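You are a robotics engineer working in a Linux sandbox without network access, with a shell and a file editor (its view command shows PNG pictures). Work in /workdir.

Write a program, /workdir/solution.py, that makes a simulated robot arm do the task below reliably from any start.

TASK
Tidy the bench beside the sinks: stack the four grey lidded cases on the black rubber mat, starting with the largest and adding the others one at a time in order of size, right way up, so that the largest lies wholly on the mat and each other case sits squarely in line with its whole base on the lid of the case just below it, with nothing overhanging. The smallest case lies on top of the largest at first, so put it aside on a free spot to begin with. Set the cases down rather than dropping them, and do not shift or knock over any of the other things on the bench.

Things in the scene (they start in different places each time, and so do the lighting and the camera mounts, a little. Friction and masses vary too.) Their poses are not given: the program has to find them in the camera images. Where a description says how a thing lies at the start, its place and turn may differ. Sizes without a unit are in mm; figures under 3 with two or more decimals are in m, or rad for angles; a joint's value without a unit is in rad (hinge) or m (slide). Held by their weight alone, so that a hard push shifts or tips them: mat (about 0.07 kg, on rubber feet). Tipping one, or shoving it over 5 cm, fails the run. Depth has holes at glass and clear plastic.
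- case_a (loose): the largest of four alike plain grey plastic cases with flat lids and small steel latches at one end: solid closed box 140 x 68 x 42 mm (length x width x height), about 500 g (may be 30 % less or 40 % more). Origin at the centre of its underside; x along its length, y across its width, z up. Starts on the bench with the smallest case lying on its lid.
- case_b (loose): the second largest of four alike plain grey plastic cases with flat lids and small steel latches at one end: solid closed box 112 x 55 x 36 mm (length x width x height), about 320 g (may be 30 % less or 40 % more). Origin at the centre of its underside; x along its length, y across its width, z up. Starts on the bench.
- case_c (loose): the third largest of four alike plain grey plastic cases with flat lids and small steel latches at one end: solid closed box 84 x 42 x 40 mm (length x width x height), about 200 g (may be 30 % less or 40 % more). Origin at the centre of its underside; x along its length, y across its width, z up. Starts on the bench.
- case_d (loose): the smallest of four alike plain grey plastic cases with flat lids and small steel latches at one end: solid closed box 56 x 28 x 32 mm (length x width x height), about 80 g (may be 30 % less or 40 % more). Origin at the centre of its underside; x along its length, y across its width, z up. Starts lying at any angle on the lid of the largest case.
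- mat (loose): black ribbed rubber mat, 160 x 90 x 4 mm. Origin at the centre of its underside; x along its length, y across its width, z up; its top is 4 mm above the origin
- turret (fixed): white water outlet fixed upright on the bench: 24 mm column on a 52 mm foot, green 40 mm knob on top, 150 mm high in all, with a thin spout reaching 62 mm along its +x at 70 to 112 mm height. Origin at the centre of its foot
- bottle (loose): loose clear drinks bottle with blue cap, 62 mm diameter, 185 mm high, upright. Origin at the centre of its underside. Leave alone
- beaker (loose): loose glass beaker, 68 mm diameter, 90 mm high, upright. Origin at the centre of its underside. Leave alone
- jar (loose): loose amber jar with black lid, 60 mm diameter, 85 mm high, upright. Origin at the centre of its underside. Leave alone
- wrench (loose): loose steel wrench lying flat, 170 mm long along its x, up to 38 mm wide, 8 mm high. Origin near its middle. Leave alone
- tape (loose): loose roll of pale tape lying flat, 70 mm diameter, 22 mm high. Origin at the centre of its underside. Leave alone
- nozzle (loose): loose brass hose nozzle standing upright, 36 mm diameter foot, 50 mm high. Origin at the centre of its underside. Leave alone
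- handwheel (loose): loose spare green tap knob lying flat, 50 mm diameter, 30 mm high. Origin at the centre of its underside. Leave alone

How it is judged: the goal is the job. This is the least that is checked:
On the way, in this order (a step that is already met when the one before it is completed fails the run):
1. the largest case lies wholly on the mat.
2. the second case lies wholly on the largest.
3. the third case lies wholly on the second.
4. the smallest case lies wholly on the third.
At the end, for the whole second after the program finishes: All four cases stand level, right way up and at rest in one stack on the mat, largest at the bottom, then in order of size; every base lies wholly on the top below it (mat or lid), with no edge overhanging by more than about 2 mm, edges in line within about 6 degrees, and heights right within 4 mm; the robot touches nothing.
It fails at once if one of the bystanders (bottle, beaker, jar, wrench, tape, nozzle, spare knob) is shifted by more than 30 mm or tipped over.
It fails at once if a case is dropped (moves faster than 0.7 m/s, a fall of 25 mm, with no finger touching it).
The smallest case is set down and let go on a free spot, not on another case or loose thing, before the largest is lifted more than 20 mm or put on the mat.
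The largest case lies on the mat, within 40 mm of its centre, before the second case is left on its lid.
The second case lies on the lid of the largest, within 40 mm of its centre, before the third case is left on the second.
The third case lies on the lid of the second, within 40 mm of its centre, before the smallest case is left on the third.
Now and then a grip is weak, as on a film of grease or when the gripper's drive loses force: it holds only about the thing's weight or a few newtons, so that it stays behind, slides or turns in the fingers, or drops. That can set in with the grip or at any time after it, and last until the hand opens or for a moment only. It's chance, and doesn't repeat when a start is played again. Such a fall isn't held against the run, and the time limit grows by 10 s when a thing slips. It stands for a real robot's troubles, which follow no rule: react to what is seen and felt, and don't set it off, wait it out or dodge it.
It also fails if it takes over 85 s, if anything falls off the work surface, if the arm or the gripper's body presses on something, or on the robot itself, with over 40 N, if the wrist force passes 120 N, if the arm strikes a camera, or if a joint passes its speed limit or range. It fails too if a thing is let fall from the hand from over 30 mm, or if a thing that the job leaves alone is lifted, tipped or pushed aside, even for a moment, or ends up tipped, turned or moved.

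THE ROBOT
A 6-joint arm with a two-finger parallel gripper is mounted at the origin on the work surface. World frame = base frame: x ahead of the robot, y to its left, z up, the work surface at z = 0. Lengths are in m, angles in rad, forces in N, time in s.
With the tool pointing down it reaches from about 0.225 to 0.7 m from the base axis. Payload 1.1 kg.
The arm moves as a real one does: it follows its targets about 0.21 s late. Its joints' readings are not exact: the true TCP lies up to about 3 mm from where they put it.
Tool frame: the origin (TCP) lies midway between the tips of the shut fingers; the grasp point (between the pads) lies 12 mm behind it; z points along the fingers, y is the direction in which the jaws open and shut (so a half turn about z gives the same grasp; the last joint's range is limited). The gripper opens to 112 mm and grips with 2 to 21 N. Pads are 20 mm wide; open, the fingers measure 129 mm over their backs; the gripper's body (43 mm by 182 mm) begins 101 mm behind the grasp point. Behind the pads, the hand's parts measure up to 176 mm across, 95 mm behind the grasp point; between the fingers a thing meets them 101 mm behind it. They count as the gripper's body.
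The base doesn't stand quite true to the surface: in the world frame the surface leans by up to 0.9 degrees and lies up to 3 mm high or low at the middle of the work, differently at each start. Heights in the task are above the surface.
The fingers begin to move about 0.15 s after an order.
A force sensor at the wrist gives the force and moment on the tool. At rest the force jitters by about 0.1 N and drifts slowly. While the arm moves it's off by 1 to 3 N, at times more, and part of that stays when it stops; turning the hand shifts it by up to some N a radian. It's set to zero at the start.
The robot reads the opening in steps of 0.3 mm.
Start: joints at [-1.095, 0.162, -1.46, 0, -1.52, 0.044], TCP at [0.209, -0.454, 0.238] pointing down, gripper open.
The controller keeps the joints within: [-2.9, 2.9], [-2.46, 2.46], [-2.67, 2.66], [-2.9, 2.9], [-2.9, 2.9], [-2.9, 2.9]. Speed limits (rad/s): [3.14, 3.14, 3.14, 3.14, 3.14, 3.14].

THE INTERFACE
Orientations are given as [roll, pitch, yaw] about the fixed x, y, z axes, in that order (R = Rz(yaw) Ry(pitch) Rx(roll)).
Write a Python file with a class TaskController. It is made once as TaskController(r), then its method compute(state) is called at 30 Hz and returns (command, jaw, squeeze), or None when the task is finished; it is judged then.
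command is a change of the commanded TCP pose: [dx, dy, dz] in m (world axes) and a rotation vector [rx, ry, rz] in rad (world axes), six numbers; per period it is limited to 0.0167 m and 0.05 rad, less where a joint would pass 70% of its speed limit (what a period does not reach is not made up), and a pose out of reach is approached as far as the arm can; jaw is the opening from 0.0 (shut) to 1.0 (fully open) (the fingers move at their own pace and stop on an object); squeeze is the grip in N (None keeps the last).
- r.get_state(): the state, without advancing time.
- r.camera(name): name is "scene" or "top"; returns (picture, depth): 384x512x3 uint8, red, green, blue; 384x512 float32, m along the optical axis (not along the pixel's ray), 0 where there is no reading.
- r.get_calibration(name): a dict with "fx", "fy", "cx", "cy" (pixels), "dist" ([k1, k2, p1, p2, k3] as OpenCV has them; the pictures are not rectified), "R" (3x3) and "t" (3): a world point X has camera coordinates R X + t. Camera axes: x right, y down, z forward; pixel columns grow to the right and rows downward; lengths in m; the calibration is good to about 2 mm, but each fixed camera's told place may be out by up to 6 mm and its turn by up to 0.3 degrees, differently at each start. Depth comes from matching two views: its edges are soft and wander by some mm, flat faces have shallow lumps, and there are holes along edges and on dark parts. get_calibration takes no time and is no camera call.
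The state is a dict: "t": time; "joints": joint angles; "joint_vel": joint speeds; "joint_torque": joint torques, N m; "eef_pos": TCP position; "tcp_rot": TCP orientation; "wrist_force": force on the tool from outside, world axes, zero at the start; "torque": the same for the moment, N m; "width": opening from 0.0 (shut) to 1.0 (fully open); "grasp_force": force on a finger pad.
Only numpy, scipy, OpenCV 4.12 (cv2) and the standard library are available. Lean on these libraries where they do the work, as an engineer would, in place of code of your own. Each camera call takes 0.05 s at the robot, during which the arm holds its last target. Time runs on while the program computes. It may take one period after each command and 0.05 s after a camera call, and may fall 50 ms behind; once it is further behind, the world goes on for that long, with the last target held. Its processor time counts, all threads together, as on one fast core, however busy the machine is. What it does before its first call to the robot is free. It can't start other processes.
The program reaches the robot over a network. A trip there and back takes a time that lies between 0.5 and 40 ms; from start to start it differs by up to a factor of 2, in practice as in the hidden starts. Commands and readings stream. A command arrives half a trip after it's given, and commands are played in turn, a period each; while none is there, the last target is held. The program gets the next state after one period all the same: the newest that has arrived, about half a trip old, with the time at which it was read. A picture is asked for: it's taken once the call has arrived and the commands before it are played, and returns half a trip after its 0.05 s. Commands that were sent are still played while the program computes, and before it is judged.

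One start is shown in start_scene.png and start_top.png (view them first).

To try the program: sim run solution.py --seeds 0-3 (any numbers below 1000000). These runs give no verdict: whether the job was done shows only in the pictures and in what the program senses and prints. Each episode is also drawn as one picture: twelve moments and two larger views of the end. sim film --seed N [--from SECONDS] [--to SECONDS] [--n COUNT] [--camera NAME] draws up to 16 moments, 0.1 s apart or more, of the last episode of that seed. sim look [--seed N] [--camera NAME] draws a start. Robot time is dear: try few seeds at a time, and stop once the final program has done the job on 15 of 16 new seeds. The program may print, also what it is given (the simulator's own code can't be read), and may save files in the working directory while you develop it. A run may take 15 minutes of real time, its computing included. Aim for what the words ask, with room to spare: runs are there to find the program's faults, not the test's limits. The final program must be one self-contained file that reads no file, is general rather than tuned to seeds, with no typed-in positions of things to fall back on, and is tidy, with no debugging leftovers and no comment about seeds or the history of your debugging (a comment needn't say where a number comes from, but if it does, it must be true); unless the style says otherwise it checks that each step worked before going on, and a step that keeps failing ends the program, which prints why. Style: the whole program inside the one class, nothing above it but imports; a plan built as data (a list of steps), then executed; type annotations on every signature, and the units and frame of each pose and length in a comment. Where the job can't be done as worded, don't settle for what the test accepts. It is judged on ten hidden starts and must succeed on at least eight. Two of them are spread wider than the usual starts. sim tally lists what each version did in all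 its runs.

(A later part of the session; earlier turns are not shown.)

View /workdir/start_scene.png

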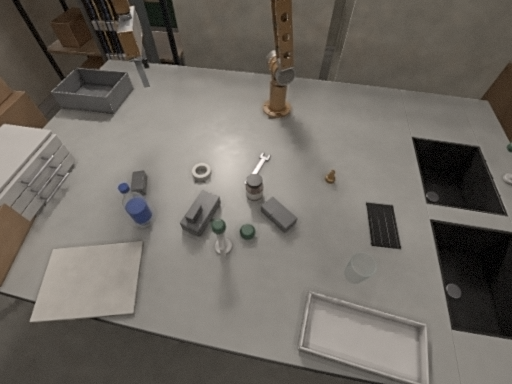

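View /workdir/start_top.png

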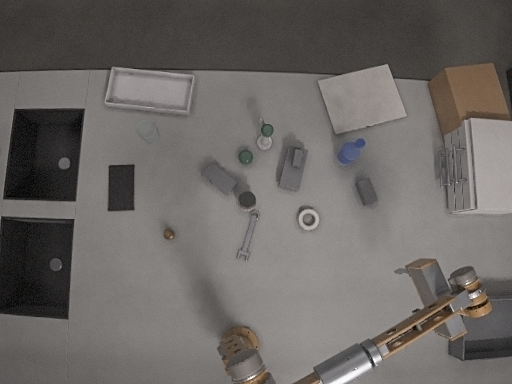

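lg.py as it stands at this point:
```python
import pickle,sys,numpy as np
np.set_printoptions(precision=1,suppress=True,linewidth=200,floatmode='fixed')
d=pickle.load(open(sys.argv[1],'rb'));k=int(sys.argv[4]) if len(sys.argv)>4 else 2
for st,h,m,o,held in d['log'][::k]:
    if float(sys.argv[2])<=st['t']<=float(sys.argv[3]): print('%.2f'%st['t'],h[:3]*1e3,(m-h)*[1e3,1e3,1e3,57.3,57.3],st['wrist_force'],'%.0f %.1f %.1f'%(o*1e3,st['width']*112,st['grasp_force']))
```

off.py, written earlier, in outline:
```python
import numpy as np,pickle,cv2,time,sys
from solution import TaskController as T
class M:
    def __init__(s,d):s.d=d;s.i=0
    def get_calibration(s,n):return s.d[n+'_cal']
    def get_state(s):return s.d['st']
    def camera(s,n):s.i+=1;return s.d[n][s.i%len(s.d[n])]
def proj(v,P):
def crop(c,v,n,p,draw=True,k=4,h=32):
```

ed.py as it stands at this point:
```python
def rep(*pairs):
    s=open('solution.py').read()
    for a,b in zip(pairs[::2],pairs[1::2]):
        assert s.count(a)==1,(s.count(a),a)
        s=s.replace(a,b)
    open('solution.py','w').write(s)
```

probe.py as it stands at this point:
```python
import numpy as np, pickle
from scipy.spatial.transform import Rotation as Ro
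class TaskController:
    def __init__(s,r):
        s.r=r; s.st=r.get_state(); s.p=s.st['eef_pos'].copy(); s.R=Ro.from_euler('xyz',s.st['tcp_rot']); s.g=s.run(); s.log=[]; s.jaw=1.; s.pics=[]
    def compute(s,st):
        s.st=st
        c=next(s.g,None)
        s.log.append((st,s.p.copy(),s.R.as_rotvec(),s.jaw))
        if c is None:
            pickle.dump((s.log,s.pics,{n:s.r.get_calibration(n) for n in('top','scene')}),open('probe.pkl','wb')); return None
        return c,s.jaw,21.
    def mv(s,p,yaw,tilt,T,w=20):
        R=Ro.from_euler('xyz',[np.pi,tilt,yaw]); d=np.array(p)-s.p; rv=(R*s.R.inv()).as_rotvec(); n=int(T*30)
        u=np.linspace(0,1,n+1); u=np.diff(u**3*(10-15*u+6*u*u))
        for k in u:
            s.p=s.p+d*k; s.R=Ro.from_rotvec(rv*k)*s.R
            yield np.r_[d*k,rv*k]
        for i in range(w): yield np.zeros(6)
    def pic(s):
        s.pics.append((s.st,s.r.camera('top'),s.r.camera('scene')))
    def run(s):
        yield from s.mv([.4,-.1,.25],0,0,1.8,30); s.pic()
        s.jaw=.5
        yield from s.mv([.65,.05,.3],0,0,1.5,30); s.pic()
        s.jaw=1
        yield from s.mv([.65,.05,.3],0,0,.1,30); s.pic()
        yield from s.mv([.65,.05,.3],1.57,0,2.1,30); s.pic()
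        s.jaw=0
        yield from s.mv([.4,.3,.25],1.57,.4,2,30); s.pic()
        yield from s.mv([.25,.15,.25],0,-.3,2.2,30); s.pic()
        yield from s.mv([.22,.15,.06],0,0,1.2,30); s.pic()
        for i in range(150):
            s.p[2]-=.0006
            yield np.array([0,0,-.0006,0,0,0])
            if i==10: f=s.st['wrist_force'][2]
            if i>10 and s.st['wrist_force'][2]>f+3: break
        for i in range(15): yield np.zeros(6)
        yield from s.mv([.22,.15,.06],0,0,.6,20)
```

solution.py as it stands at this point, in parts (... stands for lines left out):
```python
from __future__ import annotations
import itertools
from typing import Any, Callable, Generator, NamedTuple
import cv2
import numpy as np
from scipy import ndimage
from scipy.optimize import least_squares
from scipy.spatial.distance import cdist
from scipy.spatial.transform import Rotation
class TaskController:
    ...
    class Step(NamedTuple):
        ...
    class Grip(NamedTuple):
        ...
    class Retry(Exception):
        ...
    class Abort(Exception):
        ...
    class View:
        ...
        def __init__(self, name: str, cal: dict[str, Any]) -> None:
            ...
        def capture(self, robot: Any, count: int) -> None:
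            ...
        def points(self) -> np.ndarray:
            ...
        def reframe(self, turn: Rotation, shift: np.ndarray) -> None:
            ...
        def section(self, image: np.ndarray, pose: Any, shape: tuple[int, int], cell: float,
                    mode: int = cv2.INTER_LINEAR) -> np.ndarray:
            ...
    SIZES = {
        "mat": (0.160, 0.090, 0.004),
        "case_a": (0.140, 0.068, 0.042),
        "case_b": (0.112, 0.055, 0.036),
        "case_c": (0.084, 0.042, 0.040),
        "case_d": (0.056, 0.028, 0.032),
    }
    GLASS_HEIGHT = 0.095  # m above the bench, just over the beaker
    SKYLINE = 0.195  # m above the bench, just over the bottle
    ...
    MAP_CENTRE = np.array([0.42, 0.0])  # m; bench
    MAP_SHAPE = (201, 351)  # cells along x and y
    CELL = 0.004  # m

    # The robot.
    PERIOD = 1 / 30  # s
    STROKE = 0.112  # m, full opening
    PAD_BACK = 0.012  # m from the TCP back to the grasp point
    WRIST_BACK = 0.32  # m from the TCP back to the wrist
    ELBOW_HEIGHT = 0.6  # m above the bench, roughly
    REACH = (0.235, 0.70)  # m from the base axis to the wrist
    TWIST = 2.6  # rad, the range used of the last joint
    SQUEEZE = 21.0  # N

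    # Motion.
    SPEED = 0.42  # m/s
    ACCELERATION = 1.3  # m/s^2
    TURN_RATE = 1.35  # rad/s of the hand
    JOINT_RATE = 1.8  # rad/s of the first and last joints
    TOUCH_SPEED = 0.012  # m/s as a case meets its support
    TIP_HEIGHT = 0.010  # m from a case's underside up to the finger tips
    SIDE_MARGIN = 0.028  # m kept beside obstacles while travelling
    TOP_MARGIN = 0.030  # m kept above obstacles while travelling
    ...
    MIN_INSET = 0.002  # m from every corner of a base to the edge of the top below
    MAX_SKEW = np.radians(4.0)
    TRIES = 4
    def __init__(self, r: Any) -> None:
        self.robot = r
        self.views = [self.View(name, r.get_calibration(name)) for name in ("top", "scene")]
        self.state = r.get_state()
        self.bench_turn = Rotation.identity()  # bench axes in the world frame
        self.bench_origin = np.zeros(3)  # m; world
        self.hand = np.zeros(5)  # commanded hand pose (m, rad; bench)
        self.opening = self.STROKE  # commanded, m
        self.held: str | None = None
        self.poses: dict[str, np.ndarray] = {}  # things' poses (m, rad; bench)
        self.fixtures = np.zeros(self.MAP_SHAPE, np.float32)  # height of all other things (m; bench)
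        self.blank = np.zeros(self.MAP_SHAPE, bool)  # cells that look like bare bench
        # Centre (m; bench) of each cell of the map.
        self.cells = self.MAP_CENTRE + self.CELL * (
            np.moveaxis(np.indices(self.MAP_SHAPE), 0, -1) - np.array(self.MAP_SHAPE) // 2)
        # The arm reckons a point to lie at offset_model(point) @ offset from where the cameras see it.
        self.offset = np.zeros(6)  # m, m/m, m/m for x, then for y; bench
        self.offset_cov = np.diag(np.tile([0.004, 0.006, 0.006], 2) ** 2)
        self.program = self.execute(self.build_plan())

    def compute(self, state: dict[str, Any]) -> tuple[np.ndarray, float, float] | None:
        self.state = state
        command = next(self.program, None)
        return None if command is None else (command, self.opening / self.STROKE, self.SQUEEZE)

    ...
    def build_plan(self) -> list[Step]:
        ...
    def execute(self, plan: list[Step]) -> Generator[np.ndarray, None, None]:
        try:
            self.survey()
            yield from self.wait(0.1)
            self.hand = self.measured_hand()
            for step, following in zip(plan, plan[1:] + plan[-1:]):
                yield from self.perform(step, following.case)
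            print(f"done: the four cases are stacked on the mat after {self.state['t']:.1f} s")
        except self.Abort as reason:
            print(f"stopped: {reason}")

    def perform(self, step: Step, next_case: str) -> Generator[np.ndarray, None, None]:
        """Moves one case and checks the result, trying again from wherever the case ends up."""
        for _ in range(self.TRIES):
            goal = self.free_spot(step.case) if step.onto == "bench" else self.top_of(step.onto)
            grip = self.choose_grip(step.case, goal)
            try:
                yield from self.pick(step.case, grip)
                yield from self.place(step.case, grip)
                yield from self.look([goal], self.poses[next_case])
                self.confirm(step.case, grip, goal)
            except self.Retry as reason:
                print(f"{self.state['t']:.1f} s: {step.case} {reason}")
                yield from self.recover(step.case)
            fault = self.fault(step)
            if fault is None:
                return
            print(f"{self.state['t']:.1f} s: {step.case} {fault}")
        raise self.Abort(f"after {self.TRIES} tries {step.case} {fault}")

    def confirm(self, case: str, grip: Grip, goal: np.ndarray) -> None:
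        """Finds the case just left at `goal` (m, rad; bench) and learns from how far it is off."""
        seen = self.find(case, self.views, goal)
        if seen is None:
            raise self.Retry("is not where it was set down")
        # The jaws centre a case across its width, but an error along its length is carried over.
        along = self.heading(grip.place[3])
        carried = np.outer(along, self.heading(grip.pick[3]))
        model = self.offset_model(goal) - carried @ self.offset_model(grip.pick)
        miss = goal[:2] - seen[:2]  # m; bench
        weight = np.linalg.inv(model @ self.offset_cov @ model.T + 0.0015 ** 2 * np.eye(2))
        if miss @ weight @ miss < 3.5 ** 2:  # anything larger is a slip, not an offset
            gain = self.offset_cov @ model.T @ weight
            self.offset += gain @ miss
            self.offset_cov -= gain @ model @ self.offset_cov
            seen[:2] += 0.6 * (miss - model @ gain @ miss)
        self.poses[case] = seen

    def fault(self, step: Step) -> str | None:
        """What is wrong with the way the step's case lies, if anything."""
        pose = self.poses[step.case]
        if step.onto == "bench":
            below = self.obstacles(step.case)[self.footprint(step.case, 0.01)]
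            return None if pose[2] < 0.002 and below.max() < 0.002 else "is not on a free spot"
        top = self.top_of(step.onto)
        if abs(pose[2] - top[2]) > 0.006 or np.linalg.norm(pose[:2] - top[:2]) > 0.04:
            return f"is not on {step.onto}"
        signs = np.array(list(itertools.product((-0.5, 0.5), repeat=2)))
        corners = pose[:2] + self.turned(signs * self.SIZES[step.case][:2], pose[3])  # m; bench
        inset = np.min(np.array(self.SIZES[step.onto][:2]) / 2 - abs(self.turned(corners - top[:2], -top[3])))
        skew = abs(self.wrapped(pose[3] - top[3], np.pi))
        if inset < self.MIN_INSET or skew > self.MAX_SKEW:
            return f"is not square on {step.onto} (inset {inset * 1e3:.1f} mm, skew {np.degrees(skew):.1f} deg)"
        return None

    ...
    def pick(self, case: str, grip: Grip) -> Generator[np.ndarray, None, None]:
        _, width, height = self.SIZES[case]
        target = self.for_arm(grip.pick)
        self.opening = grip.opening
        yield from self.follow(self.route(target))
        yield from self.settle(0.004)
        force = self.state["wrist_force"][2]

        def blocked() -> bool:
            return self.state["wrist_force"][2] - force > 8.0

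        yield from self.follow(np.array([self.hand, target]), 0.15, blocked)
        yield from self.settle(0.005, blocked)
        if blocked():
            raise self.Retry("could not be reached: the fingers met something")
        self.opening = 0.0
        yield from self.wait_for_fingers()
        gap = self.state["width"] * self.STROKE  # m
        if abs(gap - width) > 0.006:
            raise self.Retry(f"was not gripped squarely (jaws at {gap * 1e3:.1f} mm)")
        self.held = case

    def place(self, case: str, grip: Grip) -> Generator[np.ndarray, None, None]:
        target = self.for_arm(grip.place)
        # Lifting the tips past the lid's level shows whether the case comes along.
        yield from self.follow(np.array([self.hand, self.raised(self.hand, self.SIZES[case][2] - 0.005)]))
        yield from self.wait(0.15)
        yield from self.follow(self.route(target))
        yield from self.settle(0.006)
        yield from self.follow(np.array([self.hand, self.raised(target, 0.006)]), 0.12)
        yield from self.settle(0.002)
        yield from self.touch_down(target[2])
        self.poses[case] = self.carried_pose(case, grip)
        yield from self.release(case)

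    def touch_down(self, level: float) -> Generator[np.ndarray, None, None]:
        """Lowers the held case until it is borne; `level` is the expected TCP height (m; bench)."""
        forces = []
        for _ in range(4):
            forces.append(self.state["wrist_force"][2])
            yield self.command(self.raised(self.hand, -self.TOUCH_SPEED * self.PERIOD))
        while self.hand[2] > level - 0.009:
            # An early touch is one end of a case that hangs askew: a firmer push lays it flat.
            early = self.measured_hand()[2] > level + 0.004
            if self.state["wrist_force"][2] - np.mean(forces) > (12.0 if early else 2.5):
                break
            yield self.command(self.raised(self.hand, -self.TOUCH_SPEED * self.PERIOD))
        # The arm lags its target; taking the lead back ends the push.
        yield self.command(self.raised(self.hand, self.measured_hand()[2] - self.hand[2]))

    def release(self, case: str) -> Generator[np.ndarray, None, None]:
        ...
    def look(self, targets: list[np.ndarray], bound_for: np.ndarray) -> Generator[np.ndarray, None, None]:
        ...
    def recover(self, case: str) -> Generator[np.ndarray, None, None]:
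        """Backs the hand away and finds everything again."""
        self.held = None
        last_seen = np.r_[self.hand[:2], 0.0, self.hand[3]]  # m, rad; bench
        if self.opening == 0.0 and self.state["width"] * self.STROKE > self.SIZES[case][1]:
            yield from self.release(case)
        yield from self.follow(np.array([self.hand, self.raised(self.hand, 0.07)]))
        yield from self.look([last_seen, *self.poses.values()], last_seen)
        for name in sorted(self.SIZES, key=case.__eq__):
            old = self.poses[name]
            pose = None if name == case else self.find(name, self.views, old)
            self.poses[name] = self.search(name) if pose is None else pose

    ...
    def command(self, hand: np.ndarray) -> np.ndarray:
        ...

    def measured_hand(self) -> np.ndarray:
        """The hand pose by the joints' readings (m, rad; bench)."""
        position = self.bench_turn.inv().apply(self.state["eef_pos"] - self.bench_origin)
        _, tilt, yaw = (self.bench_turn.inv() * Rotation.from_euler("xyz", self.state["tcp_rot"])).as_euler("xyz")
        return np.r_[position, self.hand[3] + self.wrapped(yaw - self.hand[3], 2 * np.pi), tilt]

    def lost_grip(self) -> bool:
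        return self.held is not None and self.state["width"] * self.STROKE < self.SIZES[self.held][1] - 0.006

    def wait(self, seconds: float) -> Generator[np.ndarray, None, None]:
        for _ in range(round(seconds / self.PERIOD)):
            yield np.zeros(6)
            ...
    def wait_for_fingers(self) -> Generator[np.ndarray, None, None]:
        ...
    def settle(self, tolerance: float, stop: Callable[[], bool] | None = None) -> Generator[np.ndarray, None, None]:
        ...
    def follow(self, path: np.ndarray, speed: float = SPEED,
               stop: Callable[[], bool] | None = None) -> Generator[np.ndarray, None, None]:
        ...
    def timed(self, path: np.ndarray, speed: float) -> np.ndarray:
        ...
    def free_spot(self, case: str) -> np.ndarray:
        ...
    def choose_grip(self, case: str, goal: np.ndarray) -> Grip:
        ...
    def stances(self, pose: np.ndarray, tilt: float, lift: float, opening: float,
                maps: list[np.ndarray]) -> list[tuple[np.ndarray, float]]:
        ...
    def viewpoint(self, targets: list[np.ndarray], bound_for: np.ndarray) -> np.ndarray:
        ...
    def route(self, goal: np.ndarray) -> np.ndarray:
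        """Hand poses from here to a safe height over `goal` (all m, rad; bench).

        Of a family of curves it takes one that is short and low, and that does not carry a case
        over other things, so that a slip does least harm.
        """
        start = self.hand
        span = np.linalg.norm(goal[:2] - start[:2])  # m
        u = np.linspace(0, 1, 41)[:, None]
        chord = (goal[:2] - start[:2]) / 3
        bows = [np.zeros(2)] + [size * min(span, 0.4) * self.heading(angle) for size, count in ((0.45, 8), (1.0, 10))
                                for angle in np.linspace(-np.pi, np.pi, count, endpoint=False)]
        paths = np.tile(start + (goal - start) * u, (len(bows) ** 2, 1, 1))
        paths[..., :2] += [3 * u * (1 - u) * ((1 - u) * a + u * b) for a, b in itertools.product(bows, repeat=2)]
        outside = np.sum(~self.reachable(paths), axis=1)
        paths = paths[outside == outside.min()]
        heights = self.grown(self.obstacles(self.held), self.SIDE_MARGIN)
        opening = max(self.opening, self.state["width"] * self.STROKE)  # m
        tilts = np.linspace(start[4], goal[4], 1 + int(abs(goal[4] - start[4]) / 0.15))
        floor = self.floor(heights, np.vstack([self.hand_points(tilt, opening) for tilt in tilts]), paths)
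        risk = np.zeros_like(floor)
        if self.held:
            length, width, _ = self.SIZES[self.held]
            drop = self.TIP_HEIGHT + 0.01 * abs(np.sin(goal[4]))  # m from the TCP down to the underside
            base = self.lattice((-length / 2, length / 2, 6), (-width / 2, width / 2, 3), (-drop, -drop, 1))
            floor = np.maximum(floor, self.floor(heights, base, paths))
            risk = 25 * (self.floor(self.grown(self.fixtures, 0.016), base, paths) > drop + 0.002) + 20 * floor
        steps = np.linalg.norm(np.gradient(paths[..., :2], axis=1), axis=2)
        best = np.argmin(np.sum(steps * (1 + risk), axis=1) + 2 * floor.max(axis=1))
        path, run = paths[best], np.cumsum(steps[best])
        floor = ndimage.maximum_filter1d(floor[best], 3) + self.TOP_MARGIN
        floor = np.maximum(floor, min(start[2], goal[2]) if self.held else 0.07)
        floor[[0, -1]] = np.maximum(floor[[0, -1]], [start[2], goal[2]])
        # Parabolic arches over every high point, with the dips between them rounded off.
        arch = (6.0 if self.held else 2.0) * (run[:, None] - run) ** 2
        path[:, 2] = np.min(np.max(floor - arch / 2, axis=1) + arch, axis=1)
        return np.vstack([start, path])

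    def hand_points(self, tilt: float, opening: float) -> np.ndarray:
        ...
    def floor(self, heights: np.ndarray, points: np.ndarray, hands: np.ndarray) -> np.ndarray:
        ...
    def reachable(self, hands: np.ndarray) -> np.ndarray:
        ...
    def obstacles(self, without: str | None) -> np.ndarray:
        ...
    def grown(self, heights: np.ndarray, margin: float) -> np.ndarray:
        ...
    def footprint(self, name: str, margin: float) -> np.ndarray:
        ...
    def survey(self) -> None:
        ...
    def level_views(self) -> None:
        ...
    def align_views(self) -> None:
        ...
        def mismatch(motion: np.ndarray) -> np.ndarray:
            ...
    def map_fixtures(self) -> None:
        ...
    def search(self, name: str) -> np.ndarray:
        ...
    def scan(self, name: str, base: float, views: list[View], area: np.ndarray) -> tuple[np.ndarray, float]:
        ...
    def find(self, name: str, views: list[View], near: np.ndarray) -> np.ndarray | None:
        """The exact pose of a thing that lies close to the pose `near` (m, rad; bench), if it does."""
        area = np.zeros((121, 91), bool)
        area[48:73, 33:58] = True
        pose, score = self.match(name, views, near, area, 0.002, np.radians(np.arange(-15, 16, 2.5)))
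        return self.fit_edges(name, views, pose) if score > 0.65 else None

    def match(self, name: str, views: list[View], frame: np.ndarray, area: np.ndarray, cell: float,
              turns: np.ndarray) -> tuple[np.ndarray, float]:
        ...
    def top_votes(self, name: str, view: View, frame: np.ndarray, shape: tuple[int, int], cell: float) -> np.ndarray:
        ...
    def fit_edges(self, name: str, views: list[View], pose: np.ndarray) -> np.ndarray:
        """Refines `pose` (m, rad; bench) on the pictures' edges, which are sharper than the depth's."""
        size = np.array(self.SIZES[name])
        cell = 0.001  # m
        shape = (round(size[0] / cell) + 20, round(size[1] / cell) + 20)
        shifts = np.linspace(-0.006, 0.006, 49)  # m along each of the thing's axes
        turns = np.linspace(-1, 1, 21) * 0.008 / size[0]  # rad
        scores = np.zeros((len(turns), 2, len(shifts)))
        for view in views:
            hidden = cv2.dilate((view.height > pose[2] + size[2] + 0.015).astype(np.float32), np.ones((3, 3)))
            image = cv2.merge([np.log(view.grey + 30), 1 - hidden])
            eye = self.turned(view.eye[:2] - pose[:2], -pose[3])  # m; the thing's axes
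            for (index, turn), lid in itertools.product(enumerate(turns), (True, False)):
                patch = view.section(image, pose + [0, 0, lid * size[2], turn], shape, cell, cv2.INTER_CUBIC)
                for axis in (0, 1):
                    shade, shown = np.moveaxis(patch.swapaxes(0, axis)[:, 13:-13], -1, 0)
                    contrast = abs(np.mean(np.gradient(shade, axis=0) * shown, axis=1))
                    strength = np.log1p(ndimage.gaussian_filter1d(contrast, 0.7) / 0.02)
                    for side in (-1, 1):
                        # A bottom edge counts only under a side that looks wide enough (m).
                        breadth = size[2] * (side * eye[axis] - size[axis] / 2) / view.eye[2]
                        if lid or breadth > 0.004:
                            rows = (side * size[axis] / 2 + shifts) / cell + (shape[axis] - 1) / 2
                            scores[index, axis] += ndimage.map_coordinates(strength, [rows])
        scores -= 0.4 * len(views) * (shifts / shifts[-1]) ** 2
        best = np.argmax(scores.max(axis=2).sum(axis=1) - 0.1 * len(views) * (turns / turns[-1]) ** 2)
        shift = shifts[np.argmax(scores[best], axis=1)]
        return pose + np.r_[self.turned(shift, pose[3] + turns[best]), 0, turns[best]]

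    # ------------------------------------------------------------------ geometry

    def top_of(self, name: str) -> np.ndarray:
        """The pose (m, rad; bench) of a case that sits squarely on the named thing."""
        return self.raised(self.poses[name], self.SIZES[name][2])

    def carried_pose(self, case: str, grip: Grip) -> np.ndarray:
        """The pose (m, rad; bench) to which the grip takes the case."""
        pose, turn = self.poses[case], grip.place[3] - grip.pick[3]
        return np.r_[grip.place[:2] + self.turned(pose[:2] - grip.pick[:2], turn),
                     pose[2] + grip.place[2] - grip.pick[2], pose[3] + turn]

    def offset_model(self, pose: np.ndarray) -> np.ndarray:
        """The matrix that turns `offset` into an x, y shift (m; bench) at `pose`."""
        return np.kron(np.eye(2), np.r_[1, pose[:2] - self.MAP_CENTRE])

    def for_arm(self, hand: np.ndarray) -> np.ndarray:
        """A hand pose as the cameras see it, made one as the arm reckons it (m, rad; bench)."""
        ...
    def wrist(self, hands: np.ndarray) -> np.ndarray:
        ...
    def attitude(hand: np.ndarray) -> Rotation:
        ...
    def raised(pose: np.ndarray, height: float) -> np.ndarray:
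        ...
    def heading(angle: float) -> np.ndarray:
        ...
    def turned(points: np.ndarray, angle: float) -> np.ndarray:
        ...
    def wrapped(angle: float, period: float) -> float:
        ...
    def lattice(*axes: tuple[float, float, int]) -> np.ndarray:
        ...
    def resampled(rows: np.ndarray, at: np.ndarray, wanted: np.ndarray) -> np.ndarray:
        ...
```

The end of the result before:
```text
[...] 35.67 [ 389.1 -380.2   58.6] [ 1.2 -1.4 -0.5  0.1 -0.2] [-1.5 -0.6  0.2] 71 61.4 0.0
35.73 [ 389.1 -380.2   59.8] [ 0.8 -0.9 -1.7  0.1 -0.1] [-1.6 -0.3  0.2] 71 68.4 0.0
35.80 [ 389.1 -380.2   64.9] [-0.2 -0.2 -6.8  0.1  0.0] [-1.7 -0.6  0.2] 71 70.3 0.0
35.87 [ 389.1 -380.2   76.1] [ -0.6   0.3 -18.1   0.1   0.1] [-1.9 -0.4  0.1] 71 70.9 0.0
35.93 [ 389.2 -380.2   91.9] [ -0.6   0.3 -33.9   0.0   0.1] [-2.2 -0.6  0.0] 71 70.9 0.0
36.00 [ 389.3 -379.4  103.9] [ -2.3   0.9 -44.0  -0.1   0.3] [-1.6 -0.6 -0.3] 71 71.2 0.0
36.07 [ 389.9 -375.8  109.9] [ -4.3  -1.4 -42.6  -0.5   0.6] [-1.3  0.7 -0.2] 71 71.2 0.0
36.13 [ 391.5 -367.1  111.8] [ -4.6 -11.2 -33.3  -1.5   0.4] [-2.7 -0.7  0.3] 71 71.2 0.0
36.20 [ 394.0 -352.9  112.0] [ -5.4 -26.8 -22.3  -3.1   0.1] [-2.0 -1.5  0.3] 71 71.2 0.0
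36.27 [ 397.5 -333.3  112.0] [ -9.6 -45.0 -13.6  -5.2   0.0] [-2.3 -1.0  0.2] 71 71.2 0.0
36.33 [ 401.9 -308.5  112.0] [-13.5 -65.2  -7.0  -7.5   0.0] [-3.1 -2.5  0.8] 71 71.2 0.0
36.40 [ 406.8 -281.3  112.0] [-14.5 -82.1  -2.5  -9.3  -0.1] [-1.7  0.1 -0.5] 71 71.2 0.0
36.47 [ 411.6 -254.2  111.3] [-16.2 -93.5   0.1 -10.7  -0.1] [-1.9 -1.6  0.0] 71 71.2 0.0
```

```bash
cd /workdir; cat > bl.py <<'E'
import pickle,sys,numpy as np
np.set_printoptions(precision=1,suppress=True,linewidth=200,floatmode='fixed')
for f in sys.argv[1:]:
    d=pickle.load(open(f,'rb'));L=d['log'];print(f)
    for t,c,p in d['ev']:
        i=max(i for i,l in enumerate(L) if l[4]==c and l[0]['t']<t);m=L[i][2];a=np.arctan2(m[1],m[0])
        e=p[:2]-m[:2]-.012*np.sin(m[4])*np.array([np.cos(m[3]),np.sin(m[3])])
        q=np.array([l[0]['joints'][0] for l in L[i-72:i+1:6]])
        print(c,'rad,tan',np.array([e@[np.cos(a),np.sin(a)],e@[-np.sin(a),np.cos(a)]])*1e3,'yaw %.0f'%np.degrees(m[3]),'q1 hist',(q-q[-1])*1e3)
E
python3 bl.py data/r74746.pkl data/r121539.pkl; python3 lg.py data/r121539.pkl 46.3 48.3 2
```

```text
data/r74746.pkl
case_d rad,tan [-7.5  1.6] yaw -32 q1 hist [-0.2 -0.3 -0.4 -1.1 -1.8 -2.1 -2.2 -2.2 -2.2 -2.1 -1.1 -0.3  0.0]
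case_a rad,tan [-1.9 -1.9] yaw 6 q1 hist [ 212.3   42.1  -73.7 -113.8  -90.9  -28.0   -5.1   -1.7   -0.8   -0.4   -0.1   -0.0    0.0]
case_b rad,tan [-7.3 -3.6] yaw 6 q1 hist [551.1 416.0 288.5 155.0  52.3   6.2  -1.7   0.8   2.3   2.1   1.1   0.1   0.0]
case_c rad,tan [-3.2 -5.7] yaw 6 q1 hist [497.3 418.8 304.1 172.5  49.7   3.7  -0.6   2.7   2.7   2.0   0.5  -0.0   0.0]
case_d rad,tan [-4.3 -1.0] yaw 7 q1 hist [448.3 416.4 322.4 199.4  72.6  10.1  -1.5   0.1   3.0   1.7   1.3   0.2   0.0]
data/r121539.pkl
case_d rad,tan [-5.4  0.9] yaw -132 q1 hist [-0.1  0.2  0.5  0.7  0.7  0.7  0.7  0.7  0.7  0.7  0.7  0.5  0.0]
case_a rad,tan [-2.9  0.2] yaw -33 q1 hist [  32.9 -138.3 -178.5 -132.3  -55.3  -10.5   -2.6   -2.4   -5.0   -1.9   -0.5   -0.1    0.0]
case_b rad,tan [-3.0  0.1] yaw -33 q1 hist [453.9 440.1 352.4 226.2  95.9  18.6   2.8   2.0   1.3   0.6   0.2   0.0   0.0]
case_c rad,tan [-5.7 -0.9] yaw -33 q1 hist [635.0 502.3 377.6 261.8 143.0  35.6   3.0   0.9   0.8   0.8   0.4   0.0   0.0]
case_d rad,tan [-3.4  0.8] yaw -33 q1 hist [254.4 218.7 159.0  73.3  15.8   3.4   1.2   0.2  -0.2  -0.3  -0.3  -0.2   0.0]
46.34 [ 455.7 -338.7  162.0] [18.1 67.4 -0.9 18.0 -0.4] [ 0.8  1.6 -2.3] 0 28.1 20.9
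46.41 [ 452.9 -348.4  162.0] [18.1 60.7  0.5 14.9 -0.4] [-0.8  3.2 -2.2] 0 28.1 20.9
46.48 [ 451.6 -352.8  162.0] [15.6 48.4  1.2 11.2 -0.3] [0.2 1.7 1.2] 0 28.1 20.9
46.54 [ 451.3 -353.9  162.0] [11.2 33.0  1.4  7.4 -0.3] [-0.1  0.8  0.1] 0 28.1 20.9
46.61 [ 451.3 -353.9  162.0] [ 6.3 18.8  1.6  4.4 -0.3] [-1.3 -1.0 -0.1] 0 28.1 21.0
46.67 [ 451.3 -353.9  162.0] [ 4.5 11.4  1.7  2.5 -0.3] [ 0.3  1.2 -1.0] 0 28.1 7.7
46.74 [ 451.3 -353.9  162.0] [ 2.5  6.3  1.4  1.3 -0.2] [ 0.6 -0.7 -0.7] 0 28.1 21.0
46.81 [ 451.3 -353.9  159.2] [ 1.6  3.6  3.8  0.7 -0.2] [ 0.7  0.2 -1.0] 0 28.1 21.0
46.88 [ 451.3 -353.9  152.0] [ 1.0  2.1 10.8  0.4 -0.1] [ 0.5  0.7 -0.5] 0 28.1 21.0
46.94 [ 451.3 -353.9  144.2] [ 0.6  1.3 18.1  0.2 -0.1] [-0.1  1.1 -0.4] 0 28.1 21.0
47.01 [ 451.3 -353.9  138.9] [ 0.5  0.9 22.1  0.1 -0.0] [0.0 0.5 0.1] 0 28.1 21.0
47.08 [ 451.3 -353.9  138.0] [ 0.9  0.2 19.8  0.1 -0.1] [ 0.4  1.3 -0.0] 0 28.1 21.0
47.14 [ 451.3 -353.9  138.0] [ 1.6 -0.5 13.7  0.0 -0.3] [ 0.5  1.1 -1.5] 0 28.1 21.0
47.21 [ 451.3 -353.9  138.0] [ 1.8 -0.8  8.1  0.0 -0.3] [ 0.1  0.4 -0.7] 0 28.1 21.0
47.27 [ 451.3 -353.9  138.0] [ 0.7 -0.2  4.4 -0.0 -0.1] [ 0.3  0.8 -0.7] 0 28.1 21.0
47.34 [ 451.3 -353.9  138.0] [ 0.0  0.2  2.4 -0.0  0.1] [ 0.5  0.3 -0.6] 0 28.1 21.0
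47.41 [ 451.3 -353.9  137.2] [-0.1  0.2  2.2 -0.0  0.1] [ 0.5  0.0 -0.4] 0 28.1 21.0
47.48 [ 451.3 -353.9  136.4] [ 0.1 -0.0  2.5 -0.0  0.0] [ 0.3  0.2 -0.4] 0 28.1 21.0
47.54 [ 451.3 -353.9  135.6] [ 0.4 -0.3  2.9 -0.0 -0.1] [ 0.5  0.3 -0.2] 0 28.1 21.0
47.61 [ 451.3 -353.9  134.8] [ 0.8 -0.6  3.1 -0.0 -0.2] [ 0.7 -0.2 -0.7] 0 28.1 21.0
47.67 [ 451.3 -353.9  134.0] [ 0.5 -0.4  3.2 -0.0 -0.1] [ 0.3  0.2 -0.5] 0 28.1 21.0
47.74 [ 451.3 -353.9  133.2] [ 0.4 -0.3  3.2 -0.0 -0.1] [ 0.5  0.7 -0.4] 0 28.1 21.0
47.81 [ 451.3 -353.9  132.4] [ 0.4 -0.3  3.9 -0.0 -0.1] [0.5 0.7 1.7] 0 28.1 21.0
47.88 [ 451.3 -353.9  131.6] [ 0.4 -0.3  4.7 -0.0 -0.1] [0.5 1.0 2.4] 0 28.1 21.0
47.94 [ 451.3 -353.9  130.8] [ 0.3 -0.3  5.4 -0.0 -0.1] [0.7 0.8 3.9] 0 28.1 21.0
48.01 [ 451.3 -353.9  130.0] [ 0.3 -0.3  6.2 -0.0 -0.1] [0.6 1.0 5.4] 0 28.1 21.0
48.08 [ 451.3 -353.9  129.2] [ 0.3 -0.4  6.9 -0.0 -0.2] [-0.5  1.6  7.7] 0 28.1 21.0
48.14 [ 451.3 -353.9  128.4] [ 0.3 -0.4  7.7 -0.0 -0.2] [-0.9  2.1  9.1] 0 28.1 21.0
48.21 [ 451.3 -353.9  127.6] [ 0.5 -0.5  8.5 -0.0 -0.2] [-0.4  2.4 10.1] 0 28.1 21.0
48.27 [ 451.3 -353.9  126.8] [ 0.8 -0.8  9.3 -0.0 -0.3] [-1.3  2.2 11.5] 0 28.1 21.0
```

```bash
cd /workdir; cat > rv.py <<'E'
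import pickle,sys,numpy as np,cv2
from off import T,crop
class R:
    def __init__(s,d):s.d=d;s.p=list(d['pics'])
    def get_calibration(s,n):return s.d['cal'][n]
    def get_state(s):return s.d['log'][0][0]
    def camera(s,n):
        t,m,x=s.p.pop(0);assert m==n;s.t=t;return x
if __name__=='__main__':
  rows=[]
  for f in sys.argv[1:]:
    d=pickle.load(open(f,'rb'));r=R(d);c=T(r);c.survey();row=[];print(f)
    for t,n,p in d['ev']:
        while r.t<t-.01:
            for v in c.views:v.capture(r,2)
        if p is None: continue
        fe=c.fit_edges;c.fit_edges=lambda n,v,p:p
        g=lambda q:None if q is None else np.r_[c.turned(q[:2]-p[:2],-p[3])*1e3,(q[3]-p[3])*57.3]
        D=[g(c.find(n,v,p)) for v in(c.views,c.views[:1],c.views[1:])];c.fit_edges=fe
        print(n,'depth',*D,'rgb',*[g(c.find(n,v,p)) for v in(c.views,c.views[:1],c.views[1:])]);c.poses[n]=p
        row.append(np.vstack([crop(c,v,n,p,k=6,h=26) for v in c.views]))
    rows.append(np.hstack((row[-5:]+[row[0]*0]*5)[:5]))
  cv2.imwrite('b.png',np.vstack(rows))
E
python3 rv.py data/r74746.pkl data/r121539.pkl
```

View /workdir/b.png

```text
data/r74746.pkl
case_d depth [-2.   2.   2.5] [-0.   2.   2.5] [-2.   2.   2.5] rgb [-0.2  0.   0.9] [ 1.5 -0.5 -0.8] [-1.   1.3  2.5]
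case_a depth [0.  0.  2.5] [2. 0. 0.] [ 0.  -2.   2.5] rgb [0.  0.  0.5] [0.5 0.2 0.3] [-1.  -0.3  0.2]
case_b depth [ 0. -2.  0.] [ 2.  -2.  -2.5] [-2. -4.  0.] rgb [0. 0. 0.] [ 2.7 -3.5 -0.9] [-0.5 -5.5 -0.8]
case_c depth [-0.  2.  0.] [2. 4. 0.] [-2. -0.  0.] rgb [-0.2 -0.   0. ] [ 2.4  1.  -1.1] [-1.  -0.7  0. ]
case_d depth [-2.  -2.   2.5] [-2.  -0.   2.5] [-4. -2.  5.] rgb [-0.5 -4.2  0. ] [ 0.3  0.2 -0.8] [-3.  -4.2  0.1]
data/r121539.pkl
case_d depth [-0.   2.  -2.5] [-0.  2.  5.] [-0.   2.  -2.5] rgb [-0.  0. -0.] [-0.2 -0.5  0.9] [ 1.1  0.4 -4.1]
case_a depth [0. 0. 0.] [-0. -2.  0.] [0. 0. 0.] rgb [-0.   0.2  0. ] [0.2 0.  0.3] [-0.2  0.3 -1. ]
case_b depth [-2.  0.  0.] [-0. -2.  0.] [-2.  2.  0.] rgb [0. 0. 0.] [ 0.2 -0.5  0. ] [-0.3  0.5 -0.8]
case_c depth [ 0. -2.  0.] [ 2. -2.  0.] [0. 0. 0.] rgb [-0.3 -0.   0.5] [0.7 0.5 0.5] [-1.  -0.7 -2.2]
case_d depth [0.  0.  2.5] None [ 2.  -0.   2.5] rgb [-0.  -0.2 -0.8] None [-0.5 -0.1 -3.2]
```

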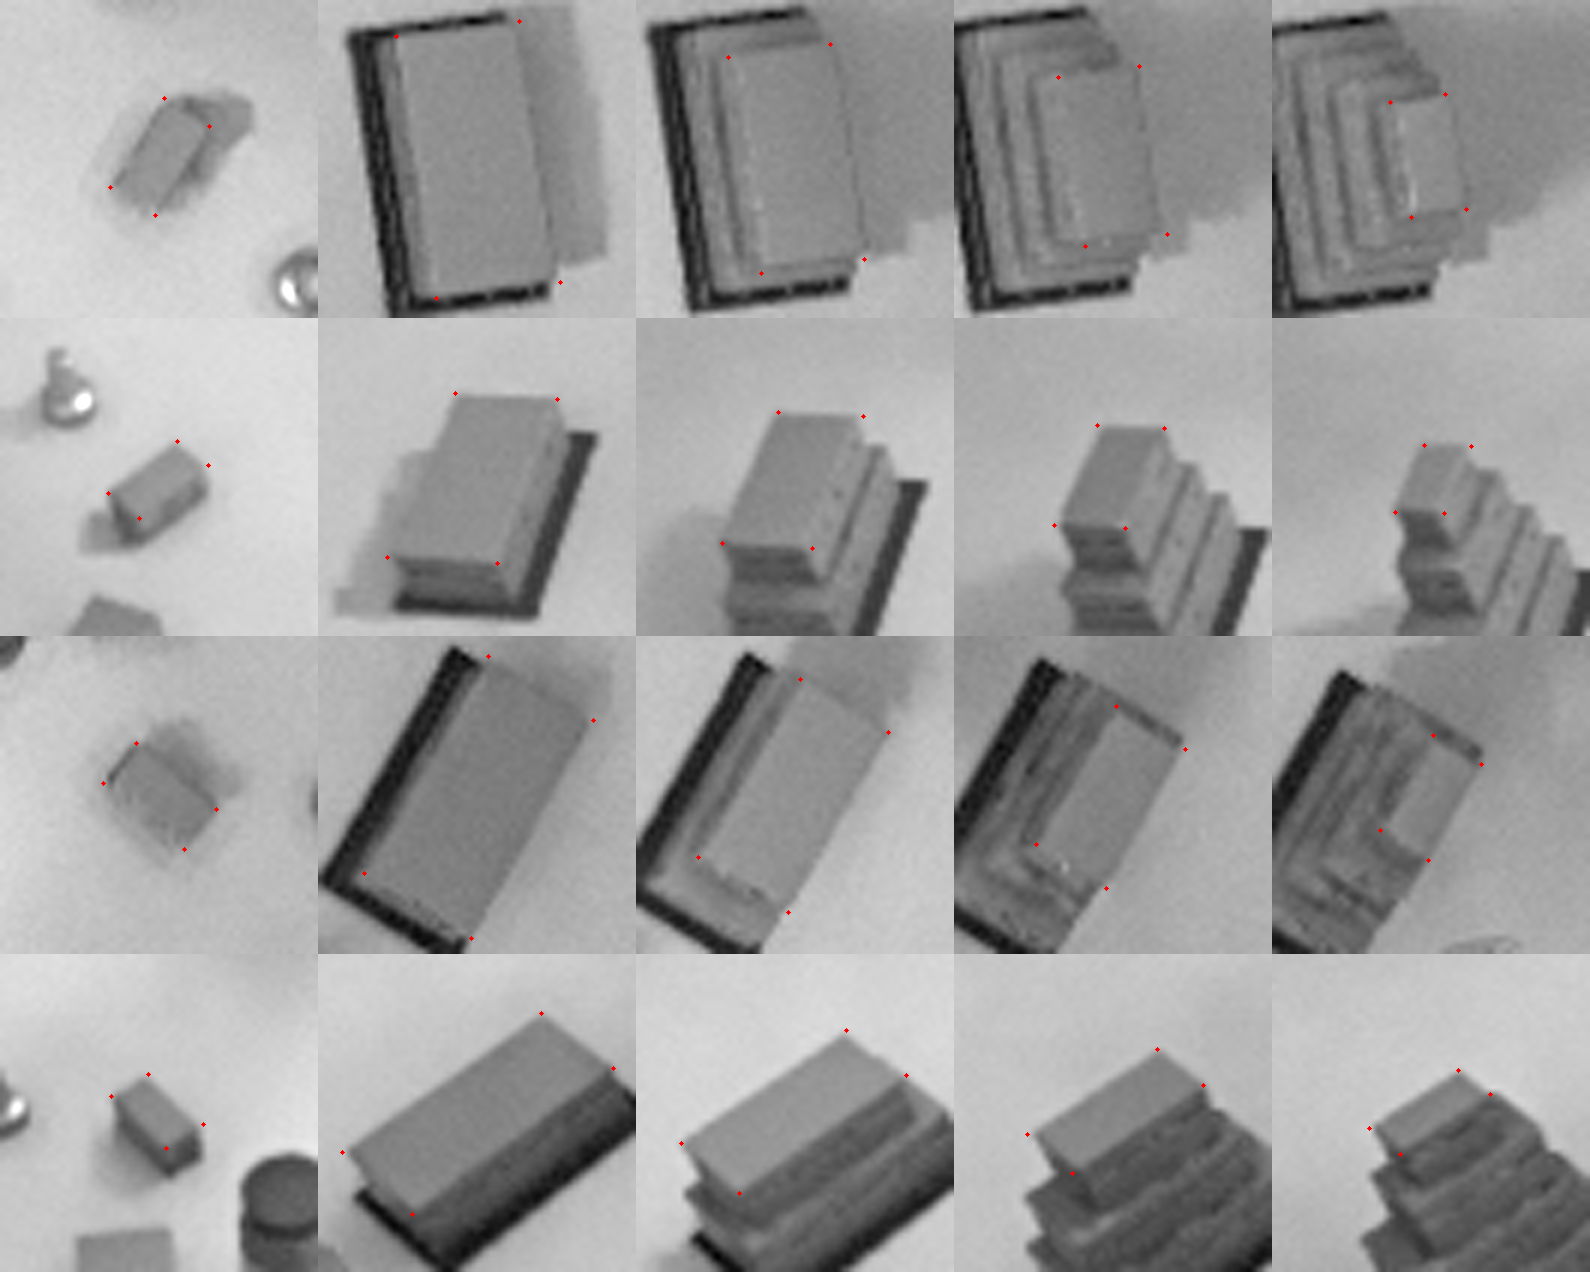

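```bash
cd /workdir; python3 - <<'E'
from ed import rep
rep('''        weight = np.linalg.inv(model @ self.offset_cov @ model.T + 0.0015 ** 2 * np.eye(2))
''','''        sight_var = (0.0022 if goal[2] > 0.01 else 0.0012) ** 2  # m^2; a stack's edges are hard to tell apart
        hand_cov = 0.0007 ** 2 * np.eye(2) + 0.0015 ** 2 * np.outer(along, along)  # m^2
        weight = np.linalg.inv(model @ self.offset_cov @ model.T + hand_cov + sight_var * np.eye(2))
''','seen[:2] += 0.6 * (miss - model @ gain @ miss)','seen[:2] += sight_var * weight @ miss',
'scores -= 0.4 * len','scores -= 0.8 * len','score > 0.65','score > 0.58',
'self.footprint(step.case, 0.01)]','self.footprint(step.case, 0.025)]',
'''        yield from self.follow(self.route(target))
        yield from self.settle(0.004)
''','''        yield from self.follow(self.route(target))
        if not self.target_known:
            yield from self.wait(0.9)
            self.hand, self.target_known = self.measured_hand(), True
        yield from self.settle(0.004)
''',
'''        self.opening = self.STROKE  # commanded, m
''','''        self.target_known = False  # the controller's own target shows only once the arm has moved and settled
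        self.opening = self.STROKE  # commanded, m
''',
'''self.SIZES[case][2] - 0.005)]))
        yield from self.wait(0.15)
''','''self.SIZES[case][2] - 0.002)]), 0.12)
        yield from self.wait(0.25)
''',
'''        yield from self.settle(0.006)
        yield from self.follow(np.array([self.hand, self.raised(target, 0.006)]), 0.12)
        yield from self.settle(0.002)
        yield from self.touch_down(target[2])
        self.poses[case] = self.carried_pose(case, grip)
''','''        yield from self.settle(0.006)
        yield from self.touch_down(target[2])
''',
'''                yield from self.place(step.case, grip)
''','''                yield from self.place(step.case, grip)
                self.poses[step.case] = goal
''',
'''        forces = []
        for _ in range(4):
            forces.append(self.state["wrist_force"][2])
            yield self.command(self.raised(self.hand, -self.TOUCH_SPEED * self.PERIOD))
        while self.hand[2] > level - 0.009:
            # An early touch is one end of a case that hangs askew: a firmer push lays it flat.
            early = self.measured_hand()[2] > level + 0.004
            if self.state["wrist_force"][2] - np.mean(forces) > (12.0 if early else 2.5):
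                break
''','''        yield from self.wait(0.1)
        hanging = self.push(4)  # N

        def touching() -> bool:
            return self.push(2) - hanging > 4.0

        yield from self.follow(np.array([self.hand, self.raised(self.hand, level + 0.007 - self.hand[2])]),
                               0.07, touching)
        yield from self.settle(0.0025, touching)
        if not touching():
            hanging = self.push(4)
        while self.hand[2] > level - 0.009:
            # An early touch is one end of a case that hangs askew: a firmer push lays it flat.
            early = self.measured_hand()[2] > level + 0.007
            if self.push(2) - hanging > (12.0 if early else 2.0):
                break
''',
'''        force = self.state["wrist_force"][2]
''','''        free = self.push(4)  # N
''','self.state["wrist_force"][2] - force > 8.0','self.push(1) - free > 7.0',
'target]), 0.15, blocked','target]), 0.11, blocked',
'''    def lost_grip(self)''','''    def push(self, periods: int) -> float:
        """The upward force on the hand (N), averaged over the last few periods."""
        return float(np.mean(self.pushes[-periods:]))

    def lost_grip(self)''',
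'''        self.state = state
''','''        self.state = state
        self.pushes.append(state["wrist_force"][2])
''',
'''        self.bench_turn = Rotation.identity()''','''        self.pushes: list[float] = []  # upward wrist force in each period (N; world)
        self.bench_turn = Rotation.identity()''',
'''        for name in sorted(self.SIZES, key=case.__eq__):
            old = self.poses[name]
            pose = None if name == case else self.find(name, self.views, old)
            self.poses[name] = self.search(name) if pose is None else pose
''','''        self.poses[case] = self.search(case)
        for name, old in self.poses.items():
            covered = self.obstacles(name)[self.footprint(name, -0.004)].max() > self.top_of(name)[2]
            if name != case and not covered:
                pose = self.find(name, self.views, old)
                if pose is None:
                    self.poses[name] = self.search(name)
                elif np.linalg.norm((pose - old) * [1, 1, 0, 0.07]) > 0.005:  # m, the turn taken at 0.07 m
                    self.poses[name] = pose
''',
'''        floor = np.maximum(floor, min(start[2], goal[2]) if self.held else 0.07)
''','''        # The tips stay above the level of a fallen case's lid, so that they cannot drag it along.
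        floor = np.maximum(floor, self.SIZES[self.held][2] + 0.008 if self.held else 0.07)
''','REACH = (0.235, 0.70)','REACH = (0.235, 0.73)')
s=open('solution.py').read();a=s.index('    def carried_pose');b=s.index('    def offset_model');open('solution.py','w').write(s[:a]+s[b:])
s=open('wrap.txt').read().replace("        if c is None: s.dump()","""        if c is None:
            s.dump();w=[(l[0]['t'],l[0]['grasp_force']) for l in s.log if l[4] and l[0]['grasp_force']<15]
            for g in np.split(np.array(w),np.where(np.diff([x[0] for x in w])>.5)[0]+1) if w else []: print('   weak %.1f-%.1f %.1fN'%(g[0,0],g[-1,0],np.median(g[:,1])))""").replace("        print('%.1f'%s.state['t'],case","        print('%.1f'%s.state['t'],case");open('wrap.txt','w').write(s)
E
cat solution.py wrap.txt > dev.py; sim run dev.py --seeds 2-7
```

```text
seed 2: ran (59.37 s, 1.91 s of it while the program computed)
  peaks (forces smoothed over 0.04 s; joint_speed as a share of its limit): {'wrist_N': 7.47, 'joint_speed': 0.56}
  printed:
    data/r177906.pkl
    6.0 s: case_d slipped out of the fingers
       refound [591.7 -86.4  42.   62.5]
    7.6 s: case_d is not on a free spot
    16.9 d  tilt 0.0 w+0.1 dz+1.0 F5 miss [ 1.3 -2.2  0. ] sc 0.80 off [ 0.9 -1.9]
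    27.1 a  tilt 0.0 w+0.1 dz+7.0 F7 miss [-1.3  1.2 -0.5] sc 0.87 off [ 0.8 -1.4]
    37.7 b  tilt 0.0 w+0.0 dz+2.3 F2 miss [-0.7 -2.3  1.3] sc 0.86 off [ 0.8 -1.3]
    49.3 c  tilt 0.0 w+0.3 dz+3.0 F2 miss [ 3.7 -2.  -0.5] sc 0.85 off [ 0.1 -0.4]
    57.5 d  tilt 0.0 w+0.1 dz+1.1 F3 miss [ 0.5 -1.2 -0.9] sc 0.85 off [ 0.1 -0.5]
    done: the four cases are stacked on the mat after 57.5 s
       weak 5.6-6.0 2.0N
seed 3: ran (48.35 s, 1.38 s of it while the program computed)
  peaks (forces smoothed over 0.04 s; joint_speed as a share of its limit): {'wrist_N': 7.21, 'joint_speed': 0.55}
  printed:
    data/r40008.pkl
    11.7 d  tilt 0.0 w+0.1 dz+0.9 F3 miss [ 2.8  0.8 -0. ] sc 0.86 off [0.2 1.6]
    22.2 a  tilt 0.2 w+0.4 dz+1.7 F2 miss [ 0.5 -1.5  0.5] sc 0.89 off [0.5 1.9]
    30.6 b  tilt 0.0 w+0.0 dz+2.3 F1 miss [ 0.5  0.7 -0.4] sc 0.88 off [0.5 1.9]
    38.3 c  tilt 0.0 w+0.3 dz+0.3 F1 miss [1.2 0.8 0.5] sc 0.89 off [0.3 1.7]
    46.6 d  tilt 0.0 w+0.1 dz+1.1 F2 miss [ 1.3 -0.5 -0.8] sc 0.86 off [0.3 1.8]
    done: the four cases are stacked on the mat after 46.6 s
seed 4: ran (49.07 s, 1.37 s of it while the program computed)
  peaks (forces smoothed over 0.04 s; joint_speed as a share of its limit): {'wrist_N': 5.48, 'joint_speed': 0.56}
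  printed:
    data/r56361.pkl
    12.5 d  tilt 0.0 w+0.1 dz+0.0 F5 miss [-3.3  3.4  2.5] sc 0.84 off [2.3 0.6]
    21.7 a  tilt 0.0 w+0.1 dz+1.1 F1 miss [-1.8  0.5 -0.3] sc 0.90 off [3.1 0.7]
    30.4 b  tilt 0.0 w+0.0 dz+6.4 F2 miss [ 1.  -0.2 -1.2] sc 0.90 off [3.3 1. ]
    39.5 c  tilt 0.0 w+0.3 dz+0.3 F3 miss [-0.5 -1.2 -1.1] sc 0.90 off [3.1 1. ]
    47.3 d  tilt 0.0 w+0.1 dz+1.3 F3 miss [-1.3 -0.4 -3.4] sc 0.85 off [3.2 1.1]
    done: the four cases are stacked on the mat after 47.3 s
seed 5: ran (50.0 s, 1.4 s of it while the program computed)
  peaks (forces smoothed over 0.04 s; joint_speed as a share of its limit): {'wrist_N': 5.01, 'joint_speed': 0.49}
  printed:
    data/r8674.pkl
    12.7 d  tilt 0.0 w+0.1 dz+0.7 F5 miss [ 2.8 -0.6  2.5] sc 0.83 off [0.7 1.2]
    20.7 a  tilt 0.0 w+0.1 dz+1.0 F1 miss [-3.3 -2.8  0. ] sc 0.89 off [1.  3.3]
    30.2 b  tilt 0.0 w+0.3 dz+1.1 F1 miss [1.  2.7 0.4] sc 0.90 off [1.1 2.7]
    38.7 c  tilt 0.0 w-0.0 dz+1.3 F2 miss [1.7 0.8 0. ] sc 0.85 off [1.6 2.6]
    48.2 d  tilt 0.0 w+0.4 dz+0.7 F4 miss [ 1.2 -1.8  0.8] sc 0.79 off [1.4 2.8]
    done: the four cases are stacked on the mat after 48.2 s
seed 6: ran (54.8 s, 1.68 s of it while the program computed)
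  peaks (forces smoothed over 0.04 s; joint_speed as a share of its limit): {'wrist_N': 10.38, 'joint_speed': 0.57}
  printed:
    data/r170395.pkl
    12.8 d  tilt 0.0 w+0.1 dz+0.2 F5 miss [ 3.8  0.8 -0. ] sc 0.85 off [1.7 1. ]
    23.1 a  tilt 0.0 w+0.1 dz+0.6 F1 miss [ 0.3  0.5 -0.3] sc 0.92 off [1.7 1.1]
    30.9 b  tilt 0.0 w+0.0 dz+7.4 F10 miss [-0.2  0.3  0. ] sc 0.91 off [1.6 1.2]
    33.9 s: case_c slipped out of the fingers
       refound [530.2 155.1   0.   40.5]
    35.3 s: case_c is not on case_b
    44.5 c  tilt 0.0 w-0.0 dz+0.6 F2 miss [-2.  -0.2  0. ] sc 0.90 off [1.1 1.5]
    53.1 d  tilt 0.0 w+0.1 dz+0.6 F5 miss [-1.  -0.5 -0. ] sc 0.85 off [1.1 1.4]
    done: the four cases are stacked on the mat after 53.1 s
       weak 33.7-33.9 12.8N
seed 7: ran (58.78 s, 2.14 s of it while the program computed)
  peaks (forces smoothed over 0.04 s; joint_speed as a share of its limit): {'wrist_N': 5.28, 'joint_speed': 0.67}
  printed:
    data/r1017.pkl
    12.2 d  tilt 0.0 w+0.1 dz+0.3 F3 miss [-1.  -2.  -0.9] sc 0.82 off [1.8 0.2]
    22.3 a  tilt 0.2 w+0.1 dz+3.5 F2 miss [ 3.  -0.  -0.5] sc 0.91 off [ 2.2 -0.4]
    33.4 b  tilt -0.6 w+0.0 dz+1.1 F1 miss [-0.  -0.2 -0. ] sc 0.91 off [ 2.1 -0.5]
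    43.6 c  tilt -0.2 w+0.3 dz+1.1 F2 miss [ 0.5 -0.5 -0.5] sc 0.88 off [ 2.1 -0.6]
    46.7 s: case_d slipped out of the fingers
       refound [500.7 150.8   0.   73.3]
    48.1 s: case_d is not on case_c
    57.0 d  tilt 0.0 w+0.1 dz+0.8 F3 miss [ 0.5 -0.1  0.9] sc 0.87 off [ 2.1 -0.6]
    done: the four cases are stacked on the mat after 57.0 s
       weak 46.2-46.6 5.7N
seed 2 drawn, picture: /workdir/pics/film_17_2.png
seed 3 drawn, picture: /workdir/pics/film_17_3.png
seed 4 drawn, picture: /workdir/pics/film_17_4.png
seed 5 drawn, picture: /workdir/pics/film_17_5.png
seed 6 drawn, picture: /workdir/pics/film_17_6.png
seed 7 drawn, picture: /workdir/pics/film_17_7.png
6 run
```

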